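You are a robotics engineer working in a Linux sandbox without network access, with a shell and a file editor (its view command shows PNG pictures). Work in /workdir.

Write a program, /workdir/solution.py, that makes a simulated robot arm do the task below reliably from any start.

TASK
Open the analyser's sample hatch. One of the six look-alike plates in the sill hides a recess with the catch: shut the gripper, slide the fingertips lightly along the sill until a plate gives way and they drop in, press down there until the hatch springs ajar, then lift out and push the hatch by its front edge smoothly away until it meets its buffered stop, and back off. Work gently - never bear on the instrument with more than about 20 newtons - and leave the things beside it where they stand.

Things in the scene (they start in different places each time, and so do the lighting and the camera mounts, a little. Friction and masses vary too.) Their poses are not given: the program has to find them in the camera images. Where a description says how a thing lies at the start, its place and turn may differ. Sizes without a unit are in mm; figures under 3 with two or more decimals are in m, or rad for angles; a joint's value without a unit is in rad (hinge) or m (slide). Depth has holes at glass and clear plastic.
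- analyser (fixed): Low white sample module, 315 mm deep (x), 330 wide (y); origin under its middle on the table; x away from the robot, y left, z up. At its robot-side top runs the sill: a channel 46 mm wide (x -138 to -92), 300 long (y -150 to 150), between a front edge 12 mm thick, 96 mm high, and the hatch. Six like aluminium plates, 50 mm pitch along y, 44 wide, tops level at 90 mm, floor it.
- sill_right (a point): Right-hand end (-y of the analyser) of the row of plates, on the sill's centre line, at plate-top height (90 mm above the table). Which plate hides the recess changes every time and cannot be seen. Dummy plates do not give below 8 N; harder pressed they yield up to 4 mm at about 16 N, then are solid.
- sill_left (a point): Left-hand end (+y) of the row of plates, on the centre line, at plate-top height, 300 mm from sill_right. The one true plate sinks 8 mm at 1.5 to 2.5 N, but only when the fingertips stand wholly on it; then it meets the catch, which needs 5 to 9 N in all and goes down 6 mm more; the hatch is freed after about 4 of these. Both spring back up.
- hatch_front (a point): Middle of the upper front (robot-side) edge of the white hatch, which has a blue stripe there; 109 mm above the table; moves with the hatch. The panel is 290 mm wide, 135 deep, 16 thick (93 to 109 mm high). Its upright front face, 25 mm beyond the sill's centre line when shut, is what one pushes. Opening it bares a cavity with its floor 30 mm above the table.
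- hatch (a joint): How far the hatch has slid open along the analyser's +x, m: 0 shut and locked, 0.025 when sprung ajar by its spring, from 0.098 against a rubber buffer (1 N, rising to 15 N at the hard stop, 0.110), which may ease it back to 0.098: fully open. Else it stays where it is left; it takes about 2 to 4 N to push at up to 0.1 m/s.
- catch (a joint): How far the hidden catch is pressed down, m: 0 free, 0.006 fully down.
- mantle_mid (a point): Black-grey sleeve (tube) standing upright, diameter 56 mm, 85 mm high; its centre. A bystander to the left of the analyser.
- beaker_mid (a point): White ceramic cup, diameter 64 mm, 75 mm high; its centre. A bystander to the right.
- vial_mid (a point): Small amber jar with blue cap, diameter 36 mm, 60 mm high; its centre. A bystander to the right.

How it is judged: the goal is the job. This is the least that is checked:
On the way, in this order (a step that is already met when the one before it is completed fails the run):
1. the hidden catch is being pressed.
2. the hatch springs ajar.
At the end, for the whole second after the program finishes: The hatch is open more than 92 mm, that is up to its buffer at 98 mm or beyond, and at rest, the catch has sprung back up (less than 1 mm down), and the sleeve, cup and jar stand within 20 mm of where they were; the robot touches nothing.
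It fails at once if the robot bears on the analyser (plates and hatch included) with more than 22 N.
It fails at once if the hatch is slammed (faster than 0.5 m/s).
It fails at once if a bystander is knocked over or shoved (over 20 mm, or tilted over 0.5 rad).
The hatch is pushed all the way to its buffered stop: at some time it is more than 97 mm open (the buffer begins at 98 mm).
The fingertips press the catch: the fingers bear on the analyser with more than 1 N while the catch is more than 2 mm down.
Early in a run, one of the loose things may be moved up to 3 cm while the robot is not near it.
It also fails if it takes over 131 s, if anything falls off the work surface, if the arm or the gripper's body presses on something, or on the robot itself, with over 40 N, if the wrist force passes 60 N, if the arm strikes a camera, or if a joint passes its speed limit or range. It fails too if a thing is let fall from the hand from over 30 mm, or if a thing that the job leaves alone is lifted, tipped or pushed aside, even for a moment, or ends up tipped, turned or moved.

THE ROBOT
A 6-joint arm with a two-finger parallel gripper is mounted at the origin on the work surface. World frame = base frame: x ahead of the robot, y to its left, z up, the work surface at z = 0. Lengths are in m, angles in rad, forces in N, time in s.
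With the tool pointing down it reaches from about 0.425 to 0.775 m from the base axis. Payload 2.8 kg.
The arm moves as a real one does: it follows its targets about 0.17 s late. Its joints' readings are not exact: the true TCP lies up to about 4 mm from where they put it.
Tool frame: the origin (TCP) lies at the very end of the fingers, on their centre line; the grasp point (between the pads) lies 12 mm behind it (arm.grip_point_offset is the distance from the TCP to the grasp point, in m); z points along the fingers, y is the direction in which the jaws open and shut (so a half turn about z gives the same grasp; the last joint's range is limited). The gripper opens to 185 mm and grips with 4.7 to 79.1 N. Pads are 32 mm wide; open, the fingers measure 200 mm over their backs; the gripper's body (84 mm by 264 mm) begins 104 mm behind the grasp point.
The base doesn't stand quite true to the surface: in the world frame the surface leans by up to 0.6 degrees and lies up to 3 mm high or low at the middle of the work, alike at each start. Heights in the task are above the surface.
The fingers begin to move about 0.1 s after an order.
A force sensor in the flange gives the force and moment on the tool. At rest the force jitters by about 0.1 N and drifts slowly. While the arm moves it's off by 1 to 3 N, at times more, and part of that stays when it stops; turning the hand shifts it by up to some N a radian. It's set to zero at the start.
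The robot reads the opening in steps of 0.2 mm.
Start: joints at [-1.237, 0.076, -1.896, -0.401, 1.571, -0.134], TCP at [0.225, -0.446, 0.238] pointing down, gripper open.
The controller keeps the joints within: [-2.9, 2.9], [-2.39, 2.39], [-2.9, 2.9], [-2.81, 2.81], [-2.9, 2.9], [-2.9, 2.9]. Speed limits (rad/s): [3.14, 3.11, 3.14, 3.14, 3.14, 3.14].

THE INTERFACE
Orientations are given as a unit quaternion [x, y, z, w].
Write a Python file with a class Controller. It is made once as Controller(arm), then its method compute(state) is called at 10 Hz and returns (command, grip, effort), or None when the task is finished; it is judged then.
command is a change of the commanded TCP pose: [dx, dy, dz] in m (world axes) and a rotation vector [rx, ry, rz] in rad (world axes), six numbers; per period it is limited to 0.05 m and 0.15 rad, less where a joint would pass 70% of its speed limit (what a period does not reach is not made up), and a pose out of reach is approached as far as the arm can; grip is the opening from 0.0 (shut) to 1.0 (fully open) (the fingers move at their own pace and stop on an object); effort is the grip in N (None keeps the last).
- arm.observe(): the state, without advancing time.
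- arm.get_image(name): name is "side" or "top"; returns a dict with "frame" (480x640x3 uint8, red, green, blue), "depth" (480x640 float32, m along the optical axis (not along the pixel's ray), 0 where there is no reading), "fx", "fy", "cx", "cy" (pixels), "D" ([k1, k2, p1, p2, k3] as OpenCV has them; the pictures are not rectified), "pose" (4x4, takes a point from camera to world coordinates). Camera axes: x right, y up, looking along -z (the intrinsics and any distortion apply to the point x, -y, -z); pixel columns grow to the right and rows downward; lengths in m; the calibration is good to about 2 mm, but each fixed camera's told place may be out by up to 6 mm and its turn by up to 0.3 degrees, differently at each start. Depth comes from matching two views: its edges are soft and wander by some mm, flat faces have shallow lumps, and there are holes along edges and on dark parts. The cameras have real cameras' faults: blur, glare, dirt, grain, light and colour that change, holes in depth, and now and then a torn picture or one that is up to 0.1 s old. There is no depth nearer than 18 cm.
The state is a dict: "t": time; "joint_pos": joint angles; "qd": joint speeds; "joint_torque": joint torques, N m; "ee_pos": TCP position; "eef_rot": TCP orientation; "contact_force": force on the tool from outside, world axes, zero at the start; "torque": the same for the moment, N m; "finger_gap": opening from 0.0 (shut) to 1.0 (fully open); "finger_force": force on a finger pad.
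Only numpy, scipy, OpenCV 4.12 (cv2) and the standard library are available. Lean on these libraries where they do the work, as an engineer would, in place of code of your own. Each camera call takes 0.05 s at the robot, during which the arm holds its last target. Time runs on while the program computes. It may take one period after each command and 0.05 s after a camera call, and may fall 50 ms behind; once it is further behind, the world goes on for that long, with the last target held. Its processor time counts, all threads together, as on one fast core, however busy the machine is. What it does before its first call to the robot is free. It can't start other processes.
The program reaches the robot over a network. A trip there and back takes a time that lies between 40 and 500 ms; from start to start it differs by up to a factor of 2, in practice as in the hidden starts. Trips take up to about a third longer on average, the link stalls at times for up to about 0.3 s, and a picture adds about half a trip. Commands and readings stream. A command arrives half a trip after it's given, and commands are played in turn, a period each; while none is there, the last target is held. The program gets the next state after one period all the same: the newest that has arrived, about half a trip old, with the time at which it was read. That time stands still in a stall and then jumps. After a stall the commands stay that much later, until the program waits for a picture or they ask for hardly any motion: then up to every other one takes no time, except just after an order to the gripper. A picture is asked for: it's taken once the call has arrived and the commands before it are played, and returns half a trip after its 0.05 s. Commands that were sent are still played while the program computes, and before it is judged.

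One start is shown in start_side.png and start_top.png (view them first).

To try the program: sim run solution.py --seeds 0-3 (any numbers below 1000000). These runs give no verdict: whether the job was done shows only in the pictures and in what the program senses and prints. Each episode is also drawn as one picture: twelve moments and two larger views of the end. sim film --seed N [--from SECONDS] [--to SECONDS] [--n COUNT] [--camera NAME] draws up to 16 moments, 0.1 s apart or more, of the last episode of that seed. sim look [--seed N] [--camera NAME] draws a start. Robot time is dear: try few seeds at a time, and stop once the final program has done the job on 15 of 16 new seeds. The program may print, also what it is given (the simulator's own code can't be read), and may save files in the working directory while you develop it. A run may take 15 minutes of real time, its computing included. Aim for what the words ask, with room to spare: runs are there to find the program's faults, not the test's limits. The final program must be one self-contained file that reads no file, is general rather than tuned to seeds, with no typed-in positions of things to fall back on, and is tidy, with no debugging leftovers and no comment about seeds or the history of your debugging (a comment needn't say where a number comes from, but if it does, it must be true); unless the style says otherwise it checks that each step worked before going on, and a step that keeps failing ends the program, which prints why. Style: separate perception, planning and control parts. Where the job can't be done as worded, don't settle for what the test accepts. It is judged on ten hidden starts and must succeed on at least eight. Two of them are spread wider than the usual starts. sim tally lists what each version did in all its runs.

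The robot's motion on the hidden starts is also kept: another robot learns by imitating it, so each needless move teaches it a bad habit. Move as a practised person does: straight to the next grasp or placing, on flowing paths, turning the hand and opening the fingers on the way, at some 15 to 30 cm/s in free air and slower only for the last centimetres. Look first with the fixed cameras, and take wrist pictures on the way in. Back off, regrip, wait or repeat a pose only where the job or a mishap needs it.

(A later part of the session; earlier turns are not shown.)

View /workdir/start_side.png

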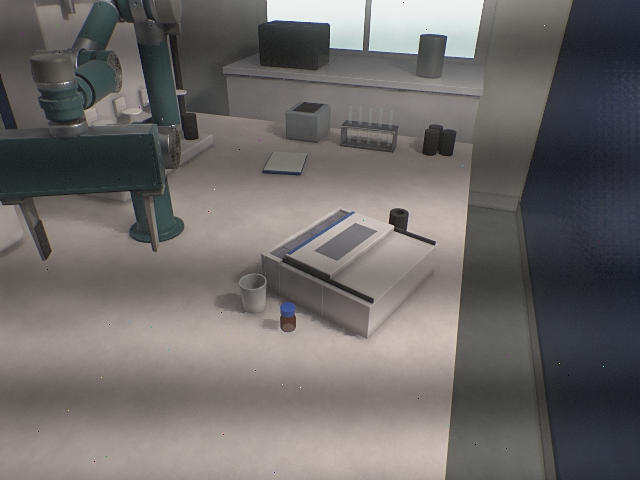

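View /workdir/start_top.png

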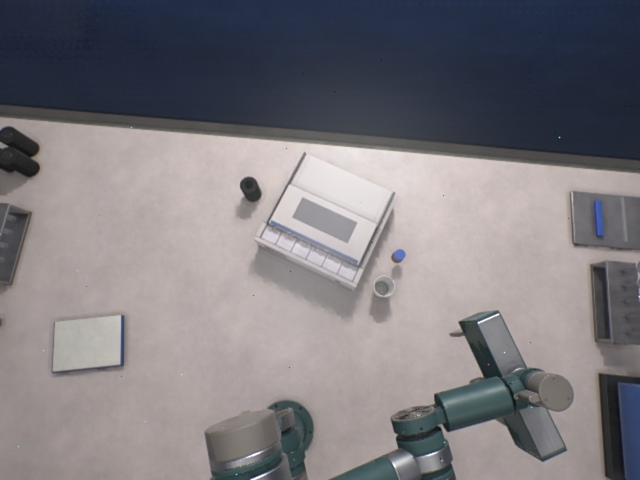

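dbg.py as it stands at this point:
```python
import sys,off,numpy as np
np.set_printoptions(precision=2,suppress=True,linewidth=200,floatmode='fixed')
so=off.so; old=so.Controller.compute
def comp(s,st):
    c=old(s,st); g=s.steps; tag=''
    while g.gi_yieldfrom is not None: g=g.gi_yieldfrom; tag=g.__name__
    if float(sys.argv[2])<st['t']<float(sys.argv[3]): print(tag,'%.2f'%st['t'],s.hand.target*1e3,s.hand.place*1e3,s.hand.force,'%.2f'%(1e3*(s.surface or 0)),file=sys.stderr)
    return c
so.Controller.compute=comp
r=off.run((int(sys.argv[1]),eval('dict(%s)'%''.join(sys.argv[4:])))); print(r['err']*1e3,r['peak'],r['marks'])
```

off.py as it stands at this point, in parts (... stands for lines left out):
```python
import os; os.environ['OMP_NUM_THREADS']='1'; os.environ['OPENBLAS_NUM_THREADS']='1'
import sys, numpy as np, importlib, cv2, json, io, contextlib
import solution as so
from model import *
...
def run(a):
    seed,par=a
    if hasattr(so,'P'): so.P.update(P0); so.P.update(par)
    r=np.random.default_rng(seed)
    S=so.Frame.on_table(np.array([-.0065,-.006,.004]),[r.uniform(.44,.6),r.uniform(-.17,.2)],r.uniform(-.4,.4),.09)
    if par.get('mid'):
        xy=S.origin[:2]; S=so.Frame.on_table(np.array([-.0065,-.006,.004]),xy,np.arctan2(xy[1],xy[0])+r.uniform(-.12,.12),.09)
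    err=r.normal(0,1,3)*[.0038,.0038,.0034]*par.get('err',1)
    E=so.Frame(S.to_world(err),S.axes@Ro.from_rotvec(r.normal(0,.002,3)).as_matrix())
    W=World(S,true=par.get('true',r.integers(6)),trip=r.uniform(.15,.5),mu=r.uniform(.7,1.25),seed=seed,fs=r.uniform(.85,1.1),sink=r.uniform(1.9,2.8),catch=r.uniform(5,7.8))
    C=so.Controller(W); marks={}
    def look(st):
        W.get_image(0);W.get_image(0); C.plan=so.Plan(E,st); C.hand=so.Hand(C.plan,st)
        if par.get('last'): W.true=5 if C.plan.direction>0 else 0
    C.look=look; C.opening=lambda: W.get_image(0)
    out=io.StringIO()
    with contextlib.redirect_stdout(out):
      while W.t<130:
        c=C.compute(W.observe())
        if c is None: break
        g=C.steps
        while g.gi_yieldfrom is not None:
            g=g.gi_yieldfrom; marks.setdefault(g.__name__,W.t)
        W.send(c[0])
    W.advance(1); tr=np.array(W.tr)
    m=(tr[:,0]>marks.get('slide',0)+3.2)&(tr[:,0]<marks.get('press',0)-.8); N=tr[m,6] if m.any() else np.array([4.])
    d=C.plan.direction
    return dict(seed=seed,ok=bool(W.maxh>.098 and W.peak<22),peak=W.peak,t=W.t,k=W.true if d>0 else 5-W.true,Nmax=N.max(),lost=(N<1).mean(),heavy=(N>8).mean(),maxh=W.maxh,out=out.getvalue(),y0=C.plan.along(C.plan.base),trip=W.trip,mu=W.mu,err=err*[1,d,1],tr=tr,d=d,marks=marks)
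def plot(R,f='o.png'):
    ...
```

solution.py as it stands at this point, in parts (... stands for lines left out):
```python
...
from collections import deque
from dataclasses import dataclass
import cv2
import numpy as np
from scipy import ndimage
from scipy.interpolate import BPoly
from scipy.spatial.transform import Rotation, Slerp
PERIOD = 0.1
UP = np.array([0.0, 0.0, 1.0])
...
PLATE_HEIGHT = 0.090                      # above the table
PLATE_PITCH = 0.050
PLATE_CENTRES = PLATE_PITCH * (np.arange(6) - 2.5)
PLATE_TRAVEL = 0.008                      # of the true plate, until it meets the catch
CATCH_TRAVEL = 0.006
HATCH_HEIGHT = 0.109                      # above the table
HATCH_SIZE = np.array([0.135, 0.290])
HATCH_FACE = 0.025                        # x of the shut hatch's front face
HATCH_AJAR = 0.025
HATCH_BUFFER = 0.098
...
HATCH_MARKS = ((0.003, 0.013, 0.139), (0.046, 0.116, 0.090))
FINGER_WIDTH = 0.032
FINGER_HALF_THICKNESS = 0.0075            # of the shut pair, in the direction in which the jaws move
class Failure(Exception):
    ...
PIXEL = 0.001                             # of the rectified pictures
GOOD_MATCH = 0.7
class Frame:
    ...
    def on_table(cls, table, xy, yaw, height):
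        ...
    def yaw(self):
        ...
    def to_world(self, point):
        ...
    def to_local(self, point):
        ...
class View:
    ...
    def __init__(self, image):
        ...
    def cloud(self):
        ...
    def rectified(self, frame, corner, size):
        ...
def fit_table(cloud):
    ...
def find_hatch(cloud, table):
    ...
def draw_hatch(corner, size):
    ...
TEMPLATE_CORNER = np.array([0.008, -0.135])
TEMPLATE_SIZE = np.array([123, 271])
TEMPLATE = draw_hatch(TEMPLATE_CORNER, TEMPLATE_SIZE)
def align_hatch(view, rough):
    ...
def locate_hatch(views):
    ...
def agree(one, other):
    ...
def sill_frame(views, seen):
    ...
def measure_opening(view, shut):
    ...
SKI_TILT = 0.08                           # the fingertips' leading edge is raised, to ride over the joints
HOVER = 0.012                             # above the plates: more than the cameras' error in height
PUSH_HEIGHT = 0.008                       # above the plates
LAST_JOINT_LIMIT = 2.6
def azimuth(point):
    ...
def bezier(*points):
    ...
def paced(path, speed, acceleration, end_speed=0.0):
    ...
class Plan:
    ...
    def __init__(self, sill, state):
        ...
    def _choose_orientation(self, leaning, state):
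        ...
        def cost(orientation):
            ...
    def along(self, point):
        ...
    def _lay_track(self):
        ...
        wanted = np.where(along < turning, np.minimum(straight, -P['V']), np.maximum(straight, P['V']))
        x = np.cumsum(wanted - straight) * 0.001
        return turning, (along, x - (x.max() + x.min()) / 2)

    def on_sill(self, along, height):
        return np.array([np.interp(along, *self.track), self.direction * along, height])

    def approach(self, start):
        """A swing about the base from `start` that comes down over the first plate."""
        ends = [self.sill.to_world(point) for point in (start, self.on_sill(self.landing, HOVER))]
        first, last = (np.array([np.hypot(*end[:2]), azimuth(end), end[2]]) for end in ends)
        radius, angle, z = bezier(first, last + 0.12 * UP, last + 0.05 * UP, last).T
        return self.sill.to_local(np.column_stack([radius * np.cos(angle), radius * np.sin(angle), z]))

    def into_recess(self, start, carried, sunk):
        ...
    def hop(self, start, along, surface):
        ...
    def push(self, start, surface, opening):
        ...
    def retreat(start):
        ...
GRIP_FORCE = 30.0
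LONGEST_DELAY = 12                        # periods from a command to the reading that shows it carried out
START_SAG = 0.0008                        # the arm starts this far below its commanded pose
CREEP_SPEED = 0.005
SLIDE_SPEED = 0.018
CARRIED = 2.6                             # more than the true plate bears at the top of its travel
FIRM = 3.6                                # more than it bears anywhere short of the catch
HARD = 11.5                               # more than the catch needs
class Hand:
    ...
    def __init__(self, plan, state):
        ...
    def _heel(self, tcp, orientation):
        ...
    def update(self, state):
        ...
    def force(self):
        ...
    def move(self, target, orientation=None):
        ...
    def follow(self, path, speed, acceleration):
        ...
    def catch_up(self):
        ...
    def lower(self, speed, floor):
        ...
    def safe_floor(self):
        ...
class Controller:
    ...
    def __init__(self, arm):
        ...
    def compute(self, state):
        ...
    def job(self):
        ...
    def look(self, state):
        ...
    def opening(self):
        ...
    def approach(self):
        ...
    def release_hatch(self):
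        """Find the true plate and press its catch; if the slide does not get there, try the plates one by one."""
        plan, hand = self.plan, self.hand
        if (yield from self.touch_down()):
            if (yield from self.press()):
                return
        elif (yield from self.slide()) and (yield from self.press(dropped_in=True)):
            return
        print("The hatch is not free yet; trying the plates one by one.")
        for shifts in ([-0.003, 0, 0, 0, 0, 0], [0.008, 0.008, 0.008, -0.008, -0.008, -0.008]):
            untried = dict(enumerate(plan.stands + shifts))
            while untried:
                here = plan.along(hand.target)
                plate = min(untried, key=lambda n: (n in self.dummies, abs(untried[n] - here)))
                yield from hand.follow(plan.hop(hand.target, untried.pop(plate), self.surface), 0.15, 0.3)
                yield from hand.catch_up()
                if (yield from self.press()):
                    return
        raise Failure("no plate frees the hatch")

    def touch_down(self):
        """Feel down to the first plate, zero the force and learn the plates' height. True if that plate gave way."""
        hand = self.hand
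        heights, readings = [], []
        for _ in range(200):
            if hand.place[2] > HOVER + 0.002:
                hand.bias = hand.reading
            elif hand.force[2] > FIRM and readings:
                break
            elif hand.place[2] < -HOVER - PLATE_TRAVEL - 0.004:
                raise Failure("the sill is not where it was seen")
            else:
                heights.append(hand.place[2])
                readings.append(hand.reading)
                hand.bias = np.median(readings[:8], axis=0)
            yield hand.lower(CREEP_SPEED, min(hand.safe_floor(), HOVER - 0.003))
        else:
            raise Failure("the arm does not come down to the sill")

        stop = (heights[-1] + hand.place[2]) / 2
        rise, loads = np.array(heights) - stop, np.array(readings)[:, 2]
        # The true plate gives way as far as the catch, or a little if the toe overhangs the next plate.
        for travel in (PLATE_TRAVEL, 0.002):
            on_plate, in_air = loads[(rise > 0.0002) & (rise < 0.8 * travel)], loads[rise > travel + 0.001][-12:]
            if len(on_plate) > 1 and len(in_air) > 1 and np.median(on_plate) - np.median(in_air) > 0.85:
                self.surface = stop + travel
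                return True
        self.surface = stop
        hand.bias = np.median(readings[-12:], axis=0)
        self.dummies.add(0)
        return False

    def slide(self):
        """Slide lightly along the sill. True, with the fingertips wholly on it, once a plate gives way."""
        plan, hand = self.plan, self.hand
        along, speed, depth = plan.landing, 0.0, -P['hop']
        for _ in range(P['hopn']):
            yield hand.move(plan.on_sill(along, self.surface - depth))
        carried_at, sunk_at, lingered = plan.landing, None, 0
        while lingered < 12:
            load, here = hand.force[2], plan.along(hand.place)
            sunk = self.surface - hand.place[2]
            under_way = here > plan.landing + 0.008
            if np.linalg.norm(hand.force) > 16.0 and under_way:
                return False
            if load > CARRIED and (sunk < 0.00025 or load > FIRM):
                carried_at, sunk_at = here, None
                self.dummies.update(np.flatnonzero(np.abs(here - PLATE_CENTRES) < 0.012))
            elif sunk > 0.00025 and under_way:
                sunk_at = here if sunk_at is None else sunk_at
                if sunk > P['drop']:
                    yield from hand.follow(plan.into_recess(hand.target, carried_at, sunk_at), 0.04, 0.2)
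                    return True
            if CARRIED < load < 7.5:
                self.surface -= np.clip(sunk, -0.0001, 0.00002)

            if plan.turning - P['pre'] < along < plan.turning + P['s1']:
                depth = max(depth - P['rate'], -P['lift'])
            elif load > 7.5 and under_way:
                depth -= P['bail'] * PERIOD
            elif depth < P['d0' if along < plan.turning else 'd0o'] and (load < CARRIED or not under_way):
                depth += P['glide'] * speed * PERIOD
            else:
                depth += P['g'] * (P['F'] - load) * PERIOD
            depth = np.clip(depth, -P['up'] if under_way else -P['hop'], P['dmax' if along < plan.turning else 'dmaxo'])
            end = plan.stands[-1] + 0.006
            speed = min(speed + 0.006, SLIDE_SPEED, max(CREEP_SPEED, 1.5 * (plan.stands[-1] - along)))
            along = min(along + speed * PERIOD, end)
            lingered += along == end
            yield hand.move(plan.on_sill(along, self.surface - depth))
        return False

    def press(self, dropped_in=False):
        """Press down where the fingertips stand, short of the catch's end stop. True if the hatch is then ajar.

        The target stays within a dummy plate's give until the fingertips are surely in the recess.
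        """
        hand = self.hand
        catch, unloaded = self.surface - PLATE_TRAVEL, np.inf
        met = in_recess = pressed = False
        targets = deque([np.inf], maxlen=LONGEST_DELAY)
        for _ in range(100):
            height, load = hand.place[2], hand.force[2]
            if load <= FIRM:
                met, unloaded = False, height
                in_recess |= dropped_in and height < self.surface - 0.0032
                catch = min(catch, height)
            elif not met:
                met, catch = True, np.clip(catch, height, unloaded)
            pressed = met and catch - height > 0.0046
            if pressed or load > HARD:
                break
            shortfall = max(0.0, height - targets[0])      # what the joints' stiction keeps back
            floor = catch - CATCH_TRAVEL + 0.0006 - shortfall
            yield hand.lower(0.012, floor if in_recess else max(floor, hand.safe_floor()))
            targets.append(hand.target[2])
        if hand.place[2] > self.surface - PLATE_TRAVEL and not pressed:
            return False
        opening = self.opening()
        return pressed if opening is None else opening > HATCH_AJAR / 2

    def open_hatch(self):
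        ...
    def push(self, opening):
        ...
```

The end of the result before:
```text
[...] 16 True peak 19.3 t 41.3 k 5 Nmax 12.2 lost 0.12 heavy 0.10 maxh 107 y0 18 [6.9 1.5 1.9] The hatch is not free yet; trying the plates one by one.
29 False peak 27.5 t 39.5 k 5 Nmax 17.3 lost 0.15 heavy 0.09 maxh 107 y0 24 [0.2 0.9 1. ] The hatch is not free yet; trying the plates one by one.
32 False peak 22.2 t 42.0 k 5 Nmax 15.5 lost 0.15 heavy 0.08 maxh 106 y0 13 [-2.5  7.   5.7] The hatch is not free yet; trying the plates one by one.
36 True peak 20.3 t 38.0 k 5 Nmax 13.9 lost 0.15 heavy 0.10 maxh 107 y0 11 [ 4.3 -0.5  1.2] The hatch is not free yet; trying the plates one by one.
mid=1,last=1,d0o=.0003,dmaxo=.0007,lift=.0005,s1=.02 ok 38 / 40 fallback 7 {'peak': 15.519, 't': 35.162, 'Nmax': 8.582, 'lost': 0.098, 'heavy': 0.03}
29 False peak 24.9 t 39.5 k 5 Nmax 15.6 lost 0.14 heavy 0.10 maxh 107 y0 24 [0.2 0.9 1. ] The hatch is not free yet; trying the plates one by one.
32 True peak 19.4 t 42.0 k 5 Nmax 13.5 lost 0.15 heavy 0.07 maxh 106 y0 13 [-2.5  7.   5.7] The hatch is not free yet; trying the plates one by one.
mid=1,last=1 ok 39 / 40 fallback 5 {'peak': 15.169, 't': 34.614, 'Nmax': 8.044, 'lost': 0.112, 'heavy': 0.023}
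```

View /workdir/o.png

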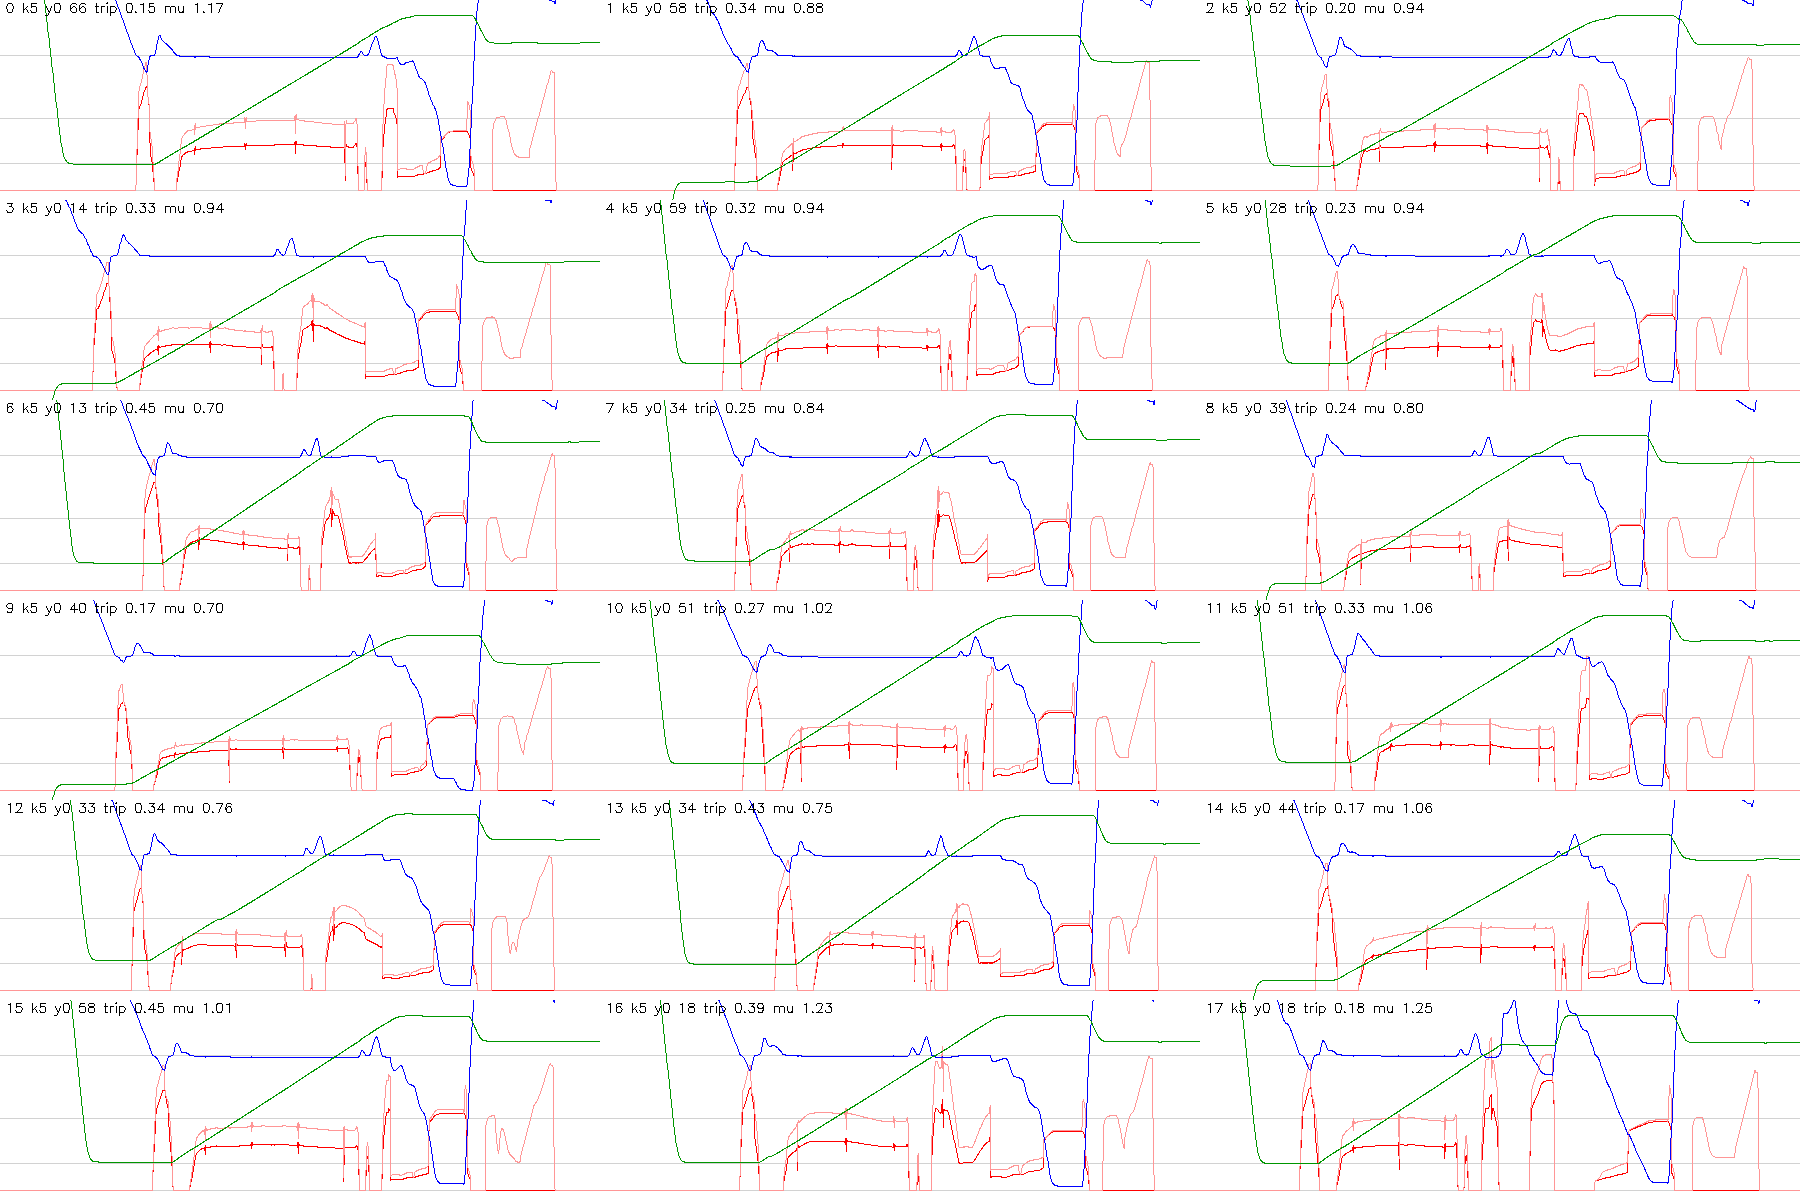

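```bash
cd /workdir; python3 - <<'E'
s=open('tail.py').read()
s=s.replace("    def approach(self, start)",'''    def depth(self, along):
        """How far under the plates' tops to aim: eased off at the start and the turning point, then gliding in."""
        knots = [(self.landing, -P['hop']), (self.landing + P['l0'], P['d0']),
                 (self.turning - P['pre'] - 0.003, P['d0']), (self.turning - P['pre'], -P['lift']),
                 (self.turning + P['s1'], -P['lift']), (self.turning + P['s2'], P['d0o'])]
        return np.interp(along, *zip(*knots[:6 if self.turning < self.stands[-1] else 2]))

    def eased_off(self, along):
        return along < self.landing + P['l0'] + P['w'] or (self.turning < self.stands[-1] and -P['pre'] - 0.003 < along - self.turning < P['s2'] + P['w'])

    def approach(self, start)''')
i=s.index("            if plan.turning - P['pre'] < along"); j=s.index("            end = plan.stands[-1] + 0.006")
s=s[:i]+'''            if load > 7.5 and under_way:
                trim -= P['bail'] * PERIOD
            elif not plan.eased_off(here):
                trim = min(trim + P['g'] * (P['F'] - load) * PERIOD, P['tmax'])
'''+s[j:]
s=s.replace("along, speed, depth = plan.landing, 0.0, -P['hop']","along, speed, trim = plan.landing, 0.0, 0.0").replace("self.surface - depth))","self.surface - plan.depth(along) - trim))")
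s=s[:s.index("P=dict")]+"P=dict(V=.12,hop=.003,hopn=3,l0=.028,drop=.0005,bail=.001,d0=.001,g=1e-4,F=4.5,tmax=.0008,d0o=.0004,tp=.016,pre=.003,s1=.002,s2=.028,lift=.002,w=.004)\n"
open('tail.py','w').write(s)
E
cat head.py tail.py > solution.py; B=mid=1,last=1; python3 off.py 0-40 $B $B,V=.09 $B,V=.15 $B,lift=.001 $B,lift=.003 $B,s2=.022 $B,s2=.034 $B,s1=.008 $B,d0o=.0001 $B,d0o=.0007 $B,pre=0 $B,pre=.006 $B,g=5e-5 $B,F=4 $B,lift=.001,d0o=.0001,s2=.024 | grep -v True
```

```text
mid=1,last=1 ok 40 / 40 fallback 0 {'peak': 14.525, 't': 34.956, 'Nmax': 5.562, 'lost': 0.152, 'heavy': 0.001}
mid=1,last=1,V=.09 ok 40 / 40 fallback 0 {'peak': 14.537, 't': 35.012, 'Nmax': 5.486, 'lost': 0.152, 'heavy': 0.0}
mid=1,last=1,V=.15 ok 40 / 40 fallback 0 {'peak': 14.508, 't': 34.899, 'Nmax': 5.433, 'lost': 0.141, 'heavy': 0.0}
29 False peak 22.3 t 39.5 k 5 Nmax 14.0 lost 0.14 heavy 0.12 maxh 107 y0 24 [0.2 0.9 1. ] The hatch is not free yet; trying the plates one by one.
mid=1,last=1,lift=.001 ok 39 / 40 fallback 9 {'peak': 14.926, 't': 36.197, 'Nmax': 7.657, 'lost': 0.155, 'heavy': 0.022}
mid=1,last=1,lift=.003 ok 40 / 40 fallback 0 {'peak': 14.529, 't': 34.93, 'Nmax': 5.466, 'lost': 0.168, 'heavy': 0.0}
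mid=1,last=1,s2=.022 ok 40 / 40 fallback 3 {'peak': 14.488, 't': 35.295, 'Nmax': 6.309, 'lost': 0.124, 'heavy': 0.003}
mid=1,last=1,s2=.034 ok 40 / 40 fallback 0 {'peak': 14.577, 't': 35.135, 'Nmax': 5.461, 'lost': 0.185, 'heavy': 0.0}
mid=1,last=1,s1=.008 ok 40 / 40 fallback 0 {'peak': 14.55, 't': 34.901, 'Nmax': 5.466, 'lost': 0.162, 'heavy': 0.0}
mid=1,last=1,d0o=.0001 ok 40 / 40 fallback 0 {'peak': 14.647, 't': 35.249, 'Nmax': 5.461, 'lost': 0.225, 'heavy': 0.0}
mid=1,last=1,d0o=.0007 ok 40 / 40 fallback 1 {'peak': 14.644, 't': 34.458, 'Nmax': 5.819, 'lost': 0.127, 'heavy': 0.004}
mid=1,last=1,pre=0 ok 40 / 40 fallback 0 {'peak': 14.532, 't': 34.901, 'Nmax': 5.467, 'lost': 0.138, 'heavy': 0.0}
29 False peak 24.0 t 39.5 k 5 Nmax 15.0 lost 0.19 heavy 0.10 maxh 107 y0 24 [0.2 0.9 1. ] The hatch is not free yet; trying the plates one by one.
mid=1,last=1,pre=.006 ok 39 / 40 fallback 6 {'peak': 15.07, 't': 35.707, 'Nmax': 7.201, 'lost': 0.159, 'heavy': 0.02}
mid=1,last=1,g=5e-5 ok 40 / 40 fallback 5 {'peak': 14.559, 't': 36.122, 'Nmax': 5.767, 'lost': 0.138, 'heavy': 0.001}
mid=1,last=1,F=4 ok 40 / 40 fallback 1 {'peak': 14.574, 't': 35.657, 'Nmax': 5.252, 'lost': 0.167, 'heavy': 0.0}
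mid=1,last=1,lift=.001,d0o=.0001,s2=.024 ok 40 / 40 fallback 12 {'peak': 14.478, 't': 37.002, 'Nmax': 6.465, 'lost': 0.152, 'heavy': 0.009}
```

```bash
cd /workdir; python3 - <<'E'
s=open('tail.py').read()
s=s.replace("        self.surface = stop\n","        self.surface = hand.place[2]\n")
s=s.replace("self.surface -= np.clip(sunk, -0.0001, 0.00002)","self.surface -= min(sunk, 0.00002)")
s=s.replace("elif sunk > 0.00025 and under_way:","elif sunk > 0.0002 and here > plan.landing + 0.024:").replace("sunk < 0.00025","sunk < 0.0002")
s=s[:s.index("P=dict")]+"P=dict(V=.12,hop=.003,hopn=3,l0=.028,drop=.00035,bail=.001,d0=.001,g=1e-4,F=4.5,tmax=.0008,d0o=.0005,tp=.014,pre=.0,s1=.005,s2=.03,lift=.0025,w=.004)\n"
open('tail.py','w').write(s)
s=open('off.py').read()
s=s.replace("    C=so.Controller(W)","    so.START_SAG=.0008+par.get('sag',0)*r.uniform(-1,1); W.stall=par.get('stall',.01)\n    C=so.Controller(W)")
open('off.py','w').write(s)
E
cat head.py tail.py > solution.py; python3 off.py 100-260 ''; python3 off.py 100-220 mid=1;  python3 off.py 300-420 sag=.0003,stall=.04; python3 off.py 500-620 err=1.6
```

```text
217 True peak 19.4 t 31.1 k 2 Nmax 4.0 lost 0.00 heavy 0.00 maxh 107 y0 4 [0.5 5.9 1.4] The hatch is not free yet; trying the plates one by one.
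227 True peak 16.4 t 25.5 k 0 Nmax 1.2 lost 0.98 heavy 0.00 maxh 107 y0 138 [5.7 6.5 3.1] The hatch is not free yet; trying the plates one by one.
 ok 160 / 160 fallback 2 {'peak': 14.619, 't': 26.96, 'Nmax': 4.297, 'lost': 0.179, 'heavy': 0.006}
110 True peak 16.8 t 31.9 k 3 Nmax 4.0 lost 0.00 heavy 0.00 maxh 107 y0 1 [-5.   0.   1.8] The hatch is not free yet; trying the plates one by one.
117 True peak 17.4 t 43.2 k 5 Nmax 4.0 lost 0.00 heavy 0.00 maxh 107 y0 17 [-0.9  2.   2.1] The hatch is not free yet; trying the plates one by one.
183 True peak 21.3 t 24.6 k 2 Nmax 4.0 lost 0.00 heavy 0.00 maxh 106 y0 54 [-1.3  7.5 -6.6] The hatch is not free yet; trying the plates one by one.
184 True peak 14.9 t 22.4 k 0 Nmax 1.2 lost 0.98 heavy 0.00 maxh 107 y0 15 [1.6 7.  0.5] The hatch is not free yet; trying the plates one by one.
191 False peak 22.2 t 33.4 k 3 Nmax 4.0 lost 0.00 heavy 0.00 maxh 107 y0 9 [3.4 4.1 1.2] The hatch is not free yet; trying the plates one by one.
209 True peak 17.4 t 25.6 k 0 Nmax 1.6 lost 0.95 heavy 0.00 maxh 107 y0 48 [-0.4  8.7 -0.2] The hatch is not free yet; trying the plates one by one.
218 True peak 16.3 t 27.4 k 1 Nmax 4.0 lost 0.00 heavy 0.00 maxh 107 y0 20 [ 0.8 -0.6  2.6] The hatch is not free yet; trying the plates one by one.
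mid=1 ok 119 / 120 fallback 7 {'peak': 14.773, 't': 27.396, 'Nmax': 4.441, 'lost': 0.176, 'heavy': 0.0}
314 True peak 17.3 t 33.0 k 3 Nmax 4.0 lost 0.00 heavy 0.00 maxh 107 y0 26 [3.8 0.1 1.2] The hatch is not free yet; trying the plates one by one.
361 True peak 16.7 t 23.9 k 0 Nmax 1.4 lost 0.96 heavy 0.00 maxh 107 y0 122 [ 6.9  7.7 -3.9] The hatch is not free yet; trying the plates one by one.
399 True peak 14.2 t 40.7 k 4 Nmax 7.4 lost 0.18 heavy 0.00 maxh 107 y0 71 [-2.1 -7.6 -4.1] The hatch is not free yet; trying the plates one by one.
402 True peak 17.5 t 28.2 k 0 Nmax 1.5 lost 0.97 heavy 0.00 maxh 107 y0 239 [2.1 8.4 2. ] The hatch is not free yet; trying the plates one by one.
sag=.0003,stall=.04 ok 120 / 120 fallback 4 {'peak': 14.814, 't': 29.114, 'Nmax': 4.492, 'lost': 0.179, 'heavy': 0.0}
500 False peak 25.6 t 76.0 k 5 Nmax 5.4 lost 0.00 heavy 0.00 maxh 0 y0 96 [  3.8 -11.8  -7.5] The hatch is not free yet; trying the plates one by one.
Stopped: no plate frees the hatch.
512 True peak 17.2 t 26.5 k 0 Nmax 1.6 lost 0.96 heavy 0.00 maxh 107 y0 331 [13.3  8.3  0.3] The hatch is not free yet; trying the plates one by one.
570 True peak 16.5 t 25.3 k 0 Nmax 1.1 lost 0.99 heavy 0.00 maxh 108 y0 103 [-8.2  8.5  5.6] The hatch is not free yet; trying the plates one by one.
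593 False peak 24.2 t 86.0 k 4 Nmax 5.2 lost 0.18 heavy 0.00 maxh 0 y0 39 [10.8 18.1  1.7] The hatch is not free yet; trying the plates one by one.
Stopped: no plate frees the hatch.
596 True peak 16.5 t 26.6 k 0 Nmax 1.1 lost 0.99 heavy 0.00 maxh 107 y0 138 [ 0.7 12.3  0.6] The hatch is not free yet; trying the plates one by one.
err=1.6 ok 118 / 120 fallback 5 {'peak': 14.723, 't': 27.815, 'Nmax': 4.341, 'lost': 0.163, 'heavy': 0.0}
```

```bash
cd /workdir; python3 dbg.py 191 7 12.5 mid=1 2>&1; python3 dbg.py 218 6 11 mid=1 2>&1 | tail -32;  python3 dbg.py 500 22 33 err=1.6 2>&1 | awk 'NR%2'
```

```text
touch_down 7.04 [  2.45 138.00   3.34] [  2.51 137.61   6.22] [-0.00 -0.05 -0.33] 0.00
touch_down 7.12 [  2.45 138.00   2.94] [  2.51 137.61   5.94] [ 0.04 -0.09  0.19] 0.00
touch_down 7.22 [  2.45 138.00   2.56] [  2.51 137.62   5.56] [ 0.23 -0.02 -0.24] 0.00
touch_down 7.30 [  2.45 138.00   2.22] [  2.51 137.62   5.22] [-0.11 -0.04  0.09] 0.00
touch_down 7.44 [  2.45 138.00   1.72] [  2.51 137.62   4.66] [-0.07 -0.29 -0.32] 0.00
touch_down 7.54 [  2.45 138.00   1.22] [  2.50 137.63   4.22] [ 0.49 -0.32 -0.14] 0.00
touch_down 7.62 [  2.45 138.00   0.85] [  2.50 137.63   3.85] [-0.00 -0.16  0.05] 0.00
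touch_down 7.72 [  2.45 138.00   0.39] [  2.50 137.63   3.39] [ 0.24  0.06 -0.13] 0.00
touch_down 7.84 [  2.45 138.00  -0.11] [  2.50 137.63   2.89] [ 0.16 -0.03 -0.15] 0.00
touch_down 7.90 [  2.45 138.00  -0.34] [  2.50 137.63   2.66] [ 0.46 -0.26 -0.32] 0.00
touch_down 8.02 [  2.45 138.00  -0.82] [  2.50 137.63   2.18] [ 0.29 -0.34 -0.24] 0.00
touch_down 8.14 [  2.45 138.00  -1.32] [  2.50 137.64   1.63] [-0.01 -0.13 -0.35] 0.00
touch_down 8.22 [  2.45 138.00  -1.73] [  2.50 137.64   1.27] [ 0.10 -0.05 -0.28] 0.00
touch_down 8.32 [  2.45 138.00  -2.15] [  2.50 137.64   0.85] [0.33 0.06 0.30] 0.00
touch_down 8.40 [  2.45 138.00  -2.52] [  2.50 137.64   0.48] [-0.15  0.12 -0.33] 0.00
touch_down 8.50 [  2.45 138.00  -2.95] [  2.50 137.64   0.05] [ 0.13  0.25 -0.26] 0.00
touch_down 8.64 [  2.45 138.00  -3.45] [  2.50 137.64  -0.48] [ 0.21  0.19 -0.21] 0.00
touch_down 8.74 [  2.45 138.00  -3.93] [  2.50 137.64  -0.93] [-0.02  0.31 -0.20] 0.00
touch_down 8.86 [  2.45 138.00  -4.32] [  2.58 137.66  -1.32] [-1.26 -0.00  2.14] 0.00
slide 8.92 [  2.45 138.00   1.63] [  2.67 137.67  -1.37] [-2.94 -0.38  4.90] -1.37
slide 9.04 [  2.45 138.00   1.63] [  2.81 137.69  -1.47] [-5.99 -1.11  8.15] -1.37
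slide 9.12 [  2.45 138.00   1.63] [  2.85 137.70  -1.62] [-7.44 -1.13  9.44] -1.37
slide 9.22 [  2.45 137.40   1.54] [  2.87 137.70  -1.96] [-7.84 -1.02 10.05] -1.37
slide 9.34 [  2.45 136.20   1.37] [  2.91 137.71  -2.43] [-7.96 -1.36 10.77] -1.37
slide 9.44 [  2.45 134.40   1.11] [  2.93 137.71  -2.78] [-8.27 -1.45 11.36] -1.37
slide 9.54 [  2.45 132.60   0.85] [  2.68 137.68  -2.88] [-4.07 -0.58 11.63] -1.37
slide 9.62 [  2.45 130.80   0.60] [  2.44 137.64  -2.40] [ 0.83  0.03 10.38] -1.37
slide 9.74 [  2.45 129.00   0.34] [  2.34 137.63  -1.80] [3.29 0.49 9.68] -1.37
slide 9.82 [  2.45 127.20   0.08] [  2.33 137.62  -1.59] [3.63 0.48 8.97] -1.37
slide 9.90 [  2.45 125.40  -0.17] [  2.35 137.63  -1.45] [2.89 0.16 7.91] -1.37
slide 10.06 [  2.45 123.60  -0.45] [  2.43 137.45  -1.39] [1.67 3.99 6.07] -1.39
slide 10.14 [  2.45 121.80  -0.69] [  2.55 137.10  -1.38] [-0.56  5.04  5.17] -1.38
slide 10.24 [  2.45 120.00  -0.96] [  2.73 135.79  -1.39] [-0.32  5.64  5.35] -1.39
slide 10.32 [  2.45 118.20  -1.24] [  2.67 134.75  -1.43] [0.48 7.33 7.40] -1.41
slide 10.40 [  2.45 116.40  -1.50] [  2.63 133.72  -1.46] [0.12 8.15 8.24] -1.41
slide 10.52 [  2.45 114.60  -1.76] [  2.68 132.03  -1.54] [-0.16  9.30  9.38] -1.41
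slide 10.62 [  2.45 112.80  -2.01] [  2.73 130.40  -1.70] [-0.31  9.55  9.44] -1.41
slide 10.70 [  2.45 111.00  -2.17] [  2.77 129.05  -1.85] [-0.34 10.08  9.71] -1.41
slide 10.82 [  2.45 109.20  -2.21] [  2.84 127.02  -2.06] [-0.55 10.28 10.23] -1.41
slide 10.90 [  2.45 107.40  -2.11] [  2.89 125.66  -2.21] [-0.48 10.32 10.25] -1.41
slide 11.06 [  2.45 105.60  -2.01] [  2.99 122.94  -2.51] [-0.45 11.29 10.80] -1.41
slide 11.12 [  2.45 103.80  -1.91] [  3.03 121.92  -2.61] [-0.56 11.11 11.05] -1.41
follow 11.22 [  2.45 103.80  -0.57] [  3.18 120.62  -2.56] [-1.60 14.02 13.61] -1.41
follow 11.36 [  2.45 103.75   3.46] [  3.42 118.73  -2.45] [-1.85 15.21 14.93] -1.41
follow 11.44 [ 2.45 99.62  8.26] [  3.55 117.51  -2.37] [-1.70 15.60 15.41] -1.41
follow 11.52 [ 2.45 93.22  7.26] [  3.67 116.18  -2.27] [-1.25 15.79 15.27] -1.41
follow 11.66 [ 2.45 91.13  3.92] [  3.81 113.68  -2.10] [-0.69 16.04 15.73] -1.41
follow 11.72 [ 2.45 91.00  2.59] [  3.86 112.60  -2.02] [-0.64 15.66 15.24] -1.41
catch_up 11.84 [ 2.45 91.00  2.59] [  3.89 110.81  -1.74] [ 0.12 10.00  9.66] -1.41
catch_up 11.92 [ 2.45 91.00  2.59] [  3.66 108.79  -1.22] [-0.15 -0.19  0.15] -1.41
catch_up 12.02 [ 2.45 91.00  2.59] [  2.46 105.05   0.76] [-0.20  0.08  0.53] -1.41
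catch_up 12.12 [ 2.45 91.00  2.59] [  2.32 100.36   3.68] [ 0.10 -0.15  0.45] -1.41
catch_up 12.24 [ 2.45 91.00  2.59] [ 1.99 94.99  3.80] [0.08 0.11 0.26] -1.41
catch_up 12.32 [ 2.45 91.00  2.59] [ 1.48 92.95  3.04] [-0.14 -0.06  0.19] -1.41
press 12.40 [ 2.45 91.00  1.39] [ 1.60 91.88  2.90] [ 0.01 -0.27  0.09] -1.41
[3.40 4.15 1.23] 22.19272189733067 {'approach': 1.3749999999999818, 'release_hatch': 5.275000000000125, 'touch_down': 5.275000000000125, 'slide': 9.175000000000317, 'follow': 11.47499999999986, 'catch_up': 12.07499999999974, 'press': 12.67499999999962, 'open_hatch': 25.805000000003975, 'push': 25.805000000003975}
touch_down 7.98 [   0.99 -138.00   -3.02] [   1.09 -138.30   -0.02] [-0.03 -0.22  0.01] 0.00
touch_down 8.08 [   0.99 -138.00   -3.26] [   1.09 -138.30   -0.26] [ 0.07 -0.17  0.02] 0.00
touch_down 8.16 [   0.99 -138.00   -3.51] [   1.09 -138.29   -0.51] [0.07 0.21 0.25] 0.00
touch_down 8.28 [   0.99 -138.00   -3.94] [   1.09 -138.29   -0.94] [0.04 0.12 0.13] 0.00
touch_down 8.36 [   0.99 -138.00   -4.24] [   1.09 -138.29   -1.24] [-0.27 -0.35  0.03] 0.00
touch_down 8.48 [   0.99 -138.00   -4.74] [   1.09 -138.28   -1.74] [-0.04  0.23  0.12] 0.00
touch_down 8.58 [   0.99 -138.00   -5.18] [   1.10 -138.28   -2.18] [-0.04  0.02 -0.25] 0.00
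touch_down 8.68 [   0.99 -138.00   -5.55] [   1.10 -138.27   -2.55] [ 0.21  0.01 -0.15] 0.00
touch_down 8.76 [   0.99 -138.00   -5.77] [   1.10 -138.27   -2.77] [-0.24 -0.12  0.06] 0.00
touch_down 8.86 [   0.99 -138.00   -6.03] [   1.10 -138.27   -3.03] [-0.20 -0.44  0.10] 0.00
touch_down 8.98 [   0.99 -138.00   -6.15] [   1.18 -138.30   -3.15] [-1.64  0.64  2.94] 0.00
slide 9.08 [   0.99 -138.00   -0.23] [   1.29 -138.34   -3.23] [-3.83  1.24  5.76] -3.23
slide 9.18 [   0.99 -138.00   -0.23] [   1.38 -138.37   -3.29] [-5.45  2.16  8.27] -3.23
slide 9.28 [   0.99 -138.00   -0.23] [   1.43 -138.39   -3.51] [-6.64  2.22  9.10] -3.23
slide 9.40 [   0.99 -137.40   -0.31] [   1.45 -138.40   -3.93] [-7.22  2.53  9.81] -3.23
slide 9.48 [   0.99 -136.20   -0.48] [   1.47 -138.40   -4.20] [-7.04  2.81 10.52] -3.23
slide 9.56 [   0.99 -134.40   -0.74] [   1.48 -138.40   -4.41] [-7.69  2.57 11.04] -3.23
slide 9.68 [   0.99 -132.60   -1.00] [   1.50 -138.41   -4.69] [-8.02  2.56 11.24] -3.23
slide 9.76 [   0.99 -130.80   -1.25] [   1.51 -138.41   -4.83] [-7.96  2.71 11.56] -3.23
slide 9.86 [   0.99 -129.00   -1.51] [   1.25 -138.31   -4.90] [-3.49  0.91 11.65] -3.23
slide 9.96 [   0.99 -127.20   -1.77] [   0.99 -138.21   -4.08] [ 1.94 -1.34 10.42] -3.23
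slide 10.06 [   0.99 -125.40   -2.03] [   0.95 -138.21   -3.52] [ 3.01 -1.57  9.43] -3.23
slide 10.16 [   0.99 -123.60   -2.28] [   0.91 -138.19   -3.28] [ 3.52 -1.54  7.86] -3.23
slide 10.28 [   0.99 -121.80   -2.54] [   0.95 -138.01   -3.22] [ 2.58 -4.16  5.50] -3.22
slide 10.38 [   0.99 -120.00   -2.77] [   1.15 -137.17   -3.20] [-0.74 -4.29  4.64] -3.20
slide 10.48 [   0.99 -118.20   -2.98] [   1.49 -135.73   -3.15] [-0.42 -2.95  3.11] -3.15
slide 10.58 [   0.99 -116.40   -3.26] [   1.61 -134.11   -3.19] [-0.18 -4.36  4.44] -3.17
slide 10.68 [   0.99 -114.60   -3.54] [   1.55 -132.51   -3.23] [ 0.28 -6.17  6.62] -3.19
slide 10.76 [   0.99 -112.80   -3.81] [   1.59 -131.24   -3.25] [-0.36 -6.54  7.31] -3.21
slide 10.88 [   0.99 -111.00   -3.97] [   1.73 -129.34   -3.27] [-0.25 -7.76  8.85] -3.21
slide 10.96 [   0.99 -109.20   -4.01] [   1.83 -128.10   -3.29] [-0.55 -8.18  8.85] -3.21
[ 0.85 -0.56  2.65] 16.327101158047974 {'approach': 1.0649999999999884, 'release_hatch': 3.8649999999999287, 'touch_down': 3.8649999999999287, 'slide': 9.265000000000299, 'follow': 11.964999999999762, 'catch_up': 12.464999999999662, 'press': 13.164999999999523, 'open_hatch': 19.827500000000917, 'push': 19.827500000000917}
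slide 22.04 [  -2.94 -112.95    6.56] [  -1.82 -107.56    7.17] [0.77 5.39 4.83] 7.17
slide 22.24 [  -2.94 -113.95    6.56] [  -1.96 -108.56    7.17] [0.48 5.75 4.79] 7.17
slide 22.44 [  -2.94 -114.95    6.56] [  -2.03 -109.53    7.16] [-0.12  5.66  4.91] 7.16
slide 22.62 [  -2.94 -115.00    6.57] [  -2.07 -110.43    7.16] [0.38 5.47 4.90] 7.16
slide 22.82 [  -2.94 -115.00    6.55] [  -2.18 -111.67    7.13] [0.19 1.25 1.39] 7.16
slide 23.02 [  -2.94 -115.00    6.48] [  -2.61 -113.77    6.93] [0.16 1.49 1.19] 7.16
slide 23.24 [  -2.94 -115.00    6.42] [  -2.72 -114.97    6.92] [0.01 1.55 1.25] 7.16
slide 23.46 [  -2.94 -115.00    6.36] [  -2.74 -115.32    6.92] [-0.17  1.13  1.85] 7.16
slide 23.64 [  -2.94 -115.00    6.30] [  -2.75 -115.38    6.92] [-0.06  1.17  1.25] 7.16
follow 23.84 [  -2.94 -115.00   10.63] [  -2.75 -115.39    6.92] [-0.07  1.23  1.72] 7.16
follow 24.04 [  -2.81 -109.79   15.39] [  -2.74 -115.40    6.92] [-0.45  1.62  1.48] 7.16
follow 24.24 [  -2.79 -109.00   11.16] [  -2.72 -115.42    6.94] [-0.40  1.70  1.43] 7.16
catch_up 24.42 [  -2.79 -109.00   11.16] [  -2.72 -115.42    6.87] [-0.71  1.59  1.63] 7.16
catch_up 24.62 [  -2.79 -109.00   11.16] [  -3.88 -115.42    7.02] [ 1.48 -0.12  1.26] 7.16
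catch_up 24.82 [  -2.79 -109.00   11.16] [  -4.84 -113.39   11.14] [-0.07 -0.16 -0.03] 7.16
catch_up 25.04 [  -2.79 -109.00   11.16] [  -4.35 -110.58   11.43] [-0.14  0.25  0.20] 7.16
press 25.24 [  -2.79 -109.00    8.76] [  -3.58 -109.91   11.66] [-0.17 -0.20 -0.05] 7.16
press 25.44 [  -2.79 -109.00    8.36] [  -3.14 -109.70   11.36] [ 0.16 -0.26 -0.05] 7.16
press 25.62 [  -2.79 -109.00    8.21] [  -2.93 -109.63   11.21] [-0.44  0.18  0.23] 7.16
press 25.84 [  -2.79 -109.00    8.01] [  -2.71 -109.61   11.01] [-0.23 -0.20 -0.20] 7.16
press 26.04 [  -2.79 -109.00    7.10] [  -1.73 -109.72   10.10] [-0.10 -0.19  0.26] 7.16
press 26.24 [  -2.79 -109.00    6.65] [  -1.25 -109.78    9.65] [ 0.29 -0.21  0.07] 7.16
press 26.44 [  -2.79 -109.00    6.47] [  -1.09 -109.80    9.47] [-0.23  0.19  0.08] 7.16
press 26.62 [  -2.79 -109.00    5.81] [  -1.65 -109.70    8.81] [ 0.03 -0.08 -0.11] 7.16
press 26.84 [  -2.79 -109.00    4.58] [  -2.25 -109.52    7.58] [-0.03 -0.05  0.26] 7.16
press 27.04 [  -2.79 -109.00    4.19] [  -2.26 -109.49    7.19] [-2.02  0.08  3.90] 7.16
press 27.24 [  -2.79 -109.00    4.12] [  -2.16 -109.50    7.12] [-3.98 -0.13  6.56] 7.16
press 27.44 [  -2.79 -109.00    4.12] [  -2.01 -109.52    6.86] [-6.80  0.53 10.88] 7.16
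follow 27.62 [  -2.79 -109.00    5.34] [  -1.96 -109.52    6.07] [-7.53  0.55 12.09] 7.16
follow 27.84 [  -2.55 -106.54   13.95] [  -1.92 -109.52    5.52] [-8.85  0.71 13.48] 7.16
follow 28.06 [ -0.66 -87.50  17.11] [  -1.91 -109.52    5.38] [-8.90  0.54 13.37] 7.16
follow 28.22 [  1.25 -68.17  15.93] [  -1.91 -109.52    5.36] [-9.14  0.66 13.18] 7.16
follow 28.42 [  2.12 -59.36  12.31] [  -1.93 -109.51    5.34] [-8.95  0.32 13.64] 7.16
catch_up 28.62 [  2.16 -59.00  11.16] [  -3.99 -107.27    7.85] [-0.05 -0.21 -0.01] 7.16
catch_up 28.82 [  2.16 -59.00  11.16] [ -2.73 -93.41  12.86] [ 0.03 -0.15 -0.00] 7.16
catch_up 29.06 [  2.16 -59.00  11.16] [  0.90 -72.05  16.23] [-0.30 -0.33  0.29] 7.16
catch_up 29.22 [  2.16 -59.00  11.16] [  1.36 -63.43  14.31] [-0.38 -0.31 -0.18] 7.16
press 29.42 [  2.16 -59.00   9.96] [  1.20 -60.11  11.51] [0.22 0.08 0.01] 7.16
press 29.62 [  2.16 -59.00   8.09] [  1.71 -59.51  11.09] [ 0.05 -0.29 -0.12] 7.16
press 29.82 [  2.16 -59.00   8.05] [  2.01 -59.41  11.05] [-0.35 -0.18 -0.07] 7.16
press 30.04 [  2.16 -59.00   8.05] [  2.15 -59.38  11.05] [-0.10 -0.32  0.16] 7.16
press 30.22 [  2.16 -59.00   7.65] [  2.66 -59.40  10.65] [-0.03  0.28  0.06] 7.16
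press 30.42 [  2.16 -59.00   6.76] [  3.70 -59.43   9.76] [-0.07 -0.31  0.04] 7.16
press 30.64 [  2.16 -59.00   6.46] [  4.04 -59.44   9.46] [-0.16 -0.38  0.06] 7.16
press 30.82 [  2.16 -59.00   5.98] [  3.55 -59.42   8.98] [-0.09 -0.03 -0.23] 7.16
press 31.02 [  2.16 -59.00   5.16] [  2.87 -59.39   8.16] [-0.03 -0.14  0.10] 7.16
press 31.24 [  2.16 -59.00   4.31] [  2.69 -59.37   7.31] [-1.52 -0.48  3.71] 7.16
press 31.42 [  2.16 -59.00   4.23] [  2.81 -59.38   7.23] [-4.16  0.40  7.19] 7.16
press 31.62 [  2.16 -59.00   4.23] [  2.96 -59.38   7.10] [-7.07  0.09 11.18] 7.16
follow 31.86 [  2.16 -59.00  10.22] [  3.25 -59.39   6.82] [-12.71   0.28  18.47] 7.16
follow 32.02 [  2.40 -43.81  16.73] [  3.30 -59.39   6.38] [-14.00   0.72  20.40] 7.16
follow 32.16 [  2.76 -20.67  16.33] [  3.33 -59.39   6.21] [-14.48   0.16  20.49] 7.16
follow 32.44 [ 2.93 -9.53 12.53] [  3.34 -59.39   6.14] [-14.49   0.23  20.77] 7.16
catch_up 32.62 [ 2.94 -9.00 11.16] [  2.50 -59.08   7.24] [ 1.38 -5.48  7.60] 7.16
catch_up 32.84 [ 2.94 -9.00 11.16] [  0.65 -46.80  11.67] [-0.19 -0.11  0.06] 7.16
[  3.81 -11.81  -7.54] 25.60466895673951 {'approach': 1.0149999999999895, 'release_hatch': 5.015000000000084, 'touch_down': 5.015000000000084, 'slide': 6.615000000000334, 'follow': 23.91500000000301, 'catch_up': 24.515000000003315, 'press': 25.315000000003725}
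```

```bash
cd /workdir; python3 - <<'E'
s=open('tail.py').read()
s=s.replace("knots = [(self.landing, -P['hop']), ","knots = [(self.landing, -P['hop']), (self.landing + P['l1'], -P['h1']), ").replace("knots[:6 if self.turning < self.stands[-1] else 2]","knots[:7 if self.turning < self.stands[-1] else 3]")
s=s.replace("carried_at, sunk_at, lingered = plan.landing, None, 0\n        while lingered < 12:","carried_at, sunk_at, lingered = plan.landing, [], 0\n        while lingered < 25:")
s=s.replace("carried_at, sunk_at = here, None","carried_at, sunk_at = here, []").replace("sunk_at = here if sunk_at is None else sunk_at","sunk_at.append(here)").replace("if sunk > P['drop']:","if sunk > P['drop'] or len(sunk_at) > 3:").replace("carried_at, sunk_at), 0.04","carried_at, sunk_at[0]), 0.04")
s=s.replace("""            if pressed or load > HARD:
                break
""","""            on_top = height > self.surface - 0.0007
            if pressed or load > HARD or met and on_top:
                break
""").replace("""            yield hand.lower(0.012, floor if in_recess else max(floor, hand.safe_floor()))
""","""            if on_top:
                floor = min(self.surface - 0.001, hand.target[2] - 0.0003 * PERIOD) if not dropped_in else hand.safe_floor()
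            elif not in_recess:
                floor = max(floor, hand.safe_floor())
            yield hand.lower(0.012, floor)
""")
s=s.replace("[0.008, 0.008, 0.008, -0.008, -0.008, -0.008]","[0.006, 0.008, 0.008, 0.008, 0.008, 0.004]")
s=s.replace("hop=.003,hopn=3,l0=.028,drop=.00035","hop=.005,hopn=3,l1=.008,h1=.0025,l0=.030,drop=.0004")
open('tail.py','w').write(s)
s=open('off.py').read()
s=s.replace("    d=C.plan.direction\n","    d=C.plan.direction; m2=(tr[:,0]>marks.get('slide',1e9)+1.2)&(tr[:,0]<marks.get('slide',0)+3.6)&(tr[:,3]>-.003); N=np.r_[N,tr[m2,6]] if par.get('early') else N\n")
open('off.py','w').write(s)
E
cat head.py tail.py > solution.py; B=mid=1,early=1,last=1; python3 off.py 180-228 $B $B,hop=.006 $B,hop=.004,hopn=4 $B,h1=.003,l0=.033 $B,h1=.002,l0=.026 $B,d0=.0008 | grep -v True
```

```text
mid=1,early=1,last=1 ok 48 / 48 fallback 0 {'peak': 14.728, 't': 34.422, 'Nmax': 5.197, 'lost': 0.197, 'heavy': 0.0}
185 False peak 28.8 t 36.8 k 5 Nmax 18.5 lost 0.48 heavy 0.36 maxh 107 y0 10 [-4.2  1.2  0.6] The hatch is not free yet; trying the plates one by one.
188 False peak 23.3 t 36.3 k 5 Nmax 15.8 lost 0.41 heavy 0.44 maxh 107 y0 10 [6.8 0.8 1.2] The hatch is not free yet; trying the plates one by one.
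195 False peak 28.5 t 34.6 k 5 Nmax 18.0 lost 0.46 heavy 0.40 maxh 107 y0 25 [-4.8 -2.9  1.5] The hatch is not free yet; trying the plates one by one.
mid=1,early=1,last=1,hop=.006 ok 45 / 48 fallback 8 {'peak': 15.968, 't': 35.266, 'Nmax': 7.124, 'lost': 0.258, 'heavy': 0.075}
mid=1,early=1,last=1,hop=.004,hopn=4 ok 48 / 48 fallback 0 {'peak': 14.735, 't': 34.537, 'Nmax': 5.154, 'lost': 0.202, 'heavy': 0.0}
mid=1,early=1,last=1,h1=.003,l0=.033 ok 48 / 48 fallback 0 {'peak': 14.723, 't': 34.416, 'Nmax': 5.157, 'lost': 0.208, 'heavy': 0.0}
185 False peak 22.5 t 35.8 k 5 Nmax 14.4 lost 0.48 heavy 0.39 maxh 106 y0 10 [-4.2  1.2  0.6] The hatch is not free yet; trying the plates one by one.
mid=1,early=1,last=1,h1=.002,l0=.026 ok 47 / 48 fallback 1 {'peak': 14.938, 't': 34.568, 'Nmax': 5.929, 'lost': 0.21, 'heavy': 0.015}
mid=1,early=1,last=1,d0=.0008 ok 48 / 48 fallback 0 {'peak': 14.704, 't': 34.33, 'Nmax': 5.056, 'lost': 0.193, 'heavy': 0.0}
```

```bash
cd /workdir; sed -i "s/fs=r.uniform(.85,1.1)/fs=r.uniform(*par.get('fs',(.85,1.1)))/; s/if par.get('last'): W.true=5 if C.plan.direction>0 else 0/if par.get('last'): k=par.get('k',5); W.true=k if C.plan.direction>0 else 5-k/" off.py; B="mid=1,early=1,last=1,k=2,fs=(.7,1.3),d0=.0008"; python3 off.py 180-240 $B "$B,hop=.004,hopn=4" "$B,hop=.004,hopn=4,h1=.003,l0=.034" "$B,hop=.0045,hopn=3,h1=.0035,l0=.036" "$B,hop=.004,hopn=3,h1=.004,l1=.005,l0=.036"  "$B,hop=.0035,hopn=3,h1=.0035,l1=.008,l0=.036" "$B,hop=.004,hopn=2,h1=.004,l1=.006,l0=.038" "$B,hop=.0045,hopn=3,h1=.002,l1=.012,l0=.036" | grep -v ' True'
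```

```text
191 False peak 24.7 t 28.5 k 2 Nmax 17.2 lost 0.40 heavy 0.59 maxh 107 y0 9 [3.4 4.1 1.2] The hatch is not free yet; trying the plates one by one.
mid=1,early=1,last=1,k=2,fs=(.7,1.3),d0=.0008 ok 59 / 60 fallback 1 {'peak': 14.738, 't': 25.428, 'Nmax': 4.867, 'lost': 0.209, 'heavy': 0.01}
191 False peak 24.7 t 28.5 k 2 Nmax 17.2 lost 0.36 heavy 0.59 maxh 107 y0 9 [3.4 4.1 1.2] The hatch is not free yet; trying the plates one by one.
mid=1,early=1,last=1,k=2,fs=(.7,1.3),d0=.0008,hop=.004,hopn=4 ok 59 / 60 fallback 2 {'peak': 14.765, 't': 25.585, 'Nmax': 4.965, 'lost': 0.221, 'heavy': 0.021}
mid=1,early=1,last=1,k=2,fs=(.7,1.3),d0=.0008,hop=.004,hopn=4,h1=.003,l0=.034 ok 60 / 60 fallback 0 {'peak': 14.56, 't': 25.482, 'Nmax': 4.549, 'lost': 0.267, 'heavy': 0.0}
mid=1,early=1,last=1,k=2,fs=(.7,1.3),d0=.0008,hop=.0045,hopn=3,h1=.0035,l0=.036 ok 60 / 60 fallback 0 {'peak': 14.553, 't': 25.381, 'Nmax': 4.49, 'lost': 0.279, 'heavy': 0.0}
mid=1,early=1,last=1,k=2,fs=(.7,1.3),d0=.0008,hop=.004,hopn=3,h1=.004,l1=.005,l0=.036 ok 60 / 60 fallback 0 {'peak': 14.553, 't': 25.381, 'Nmax': 4.501, 'lost': 0.279, 'heavy': 0.0}
mid=1,early=1,last=1,k=2,fs=(.7,1.3),d0=.0008,hop=.0035,hopn=3,h1=.0035,l1=.008,l0=.036 ok 60 / 60 fallback 0 {'peak': 14.55, 't': 25.381, 'Nmax': 4.513, 'lost': 0.279, 'heavy': 0.0}
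mid=1,early=1,last=1,k=2,fs=(.7,1.3),d0=.0008,hop=.004,hopn=2,h1=.004,l1=.006,l0=.038 ok 60 / 60 fallback 0 {'peak': 14.524, 't': 25.236, 'Nmax': 4.489, 'lost': 0.286, 'heavy': 0.0}
191 False peak 23.5 t 28.5 k 2 Nmax 16.3 lost 0.36 heavy 0.60 maxh 107 y0 9 [3.4 4.1 1.2] The hatch is not free yet; trying the plates one by one.
mid=1,early=1,last=1,k=2,fs=(.7,1.3),d0=.0008,hop=.0045,hopn=3,h1=.002,l1=.012,l0=.036 ok 59 / 60 fallback 1 {'peak': 14.678, 't': 25.409, 'Nmax': 4.767, 'lost': 0.263, 'heavy': 0.01}
```

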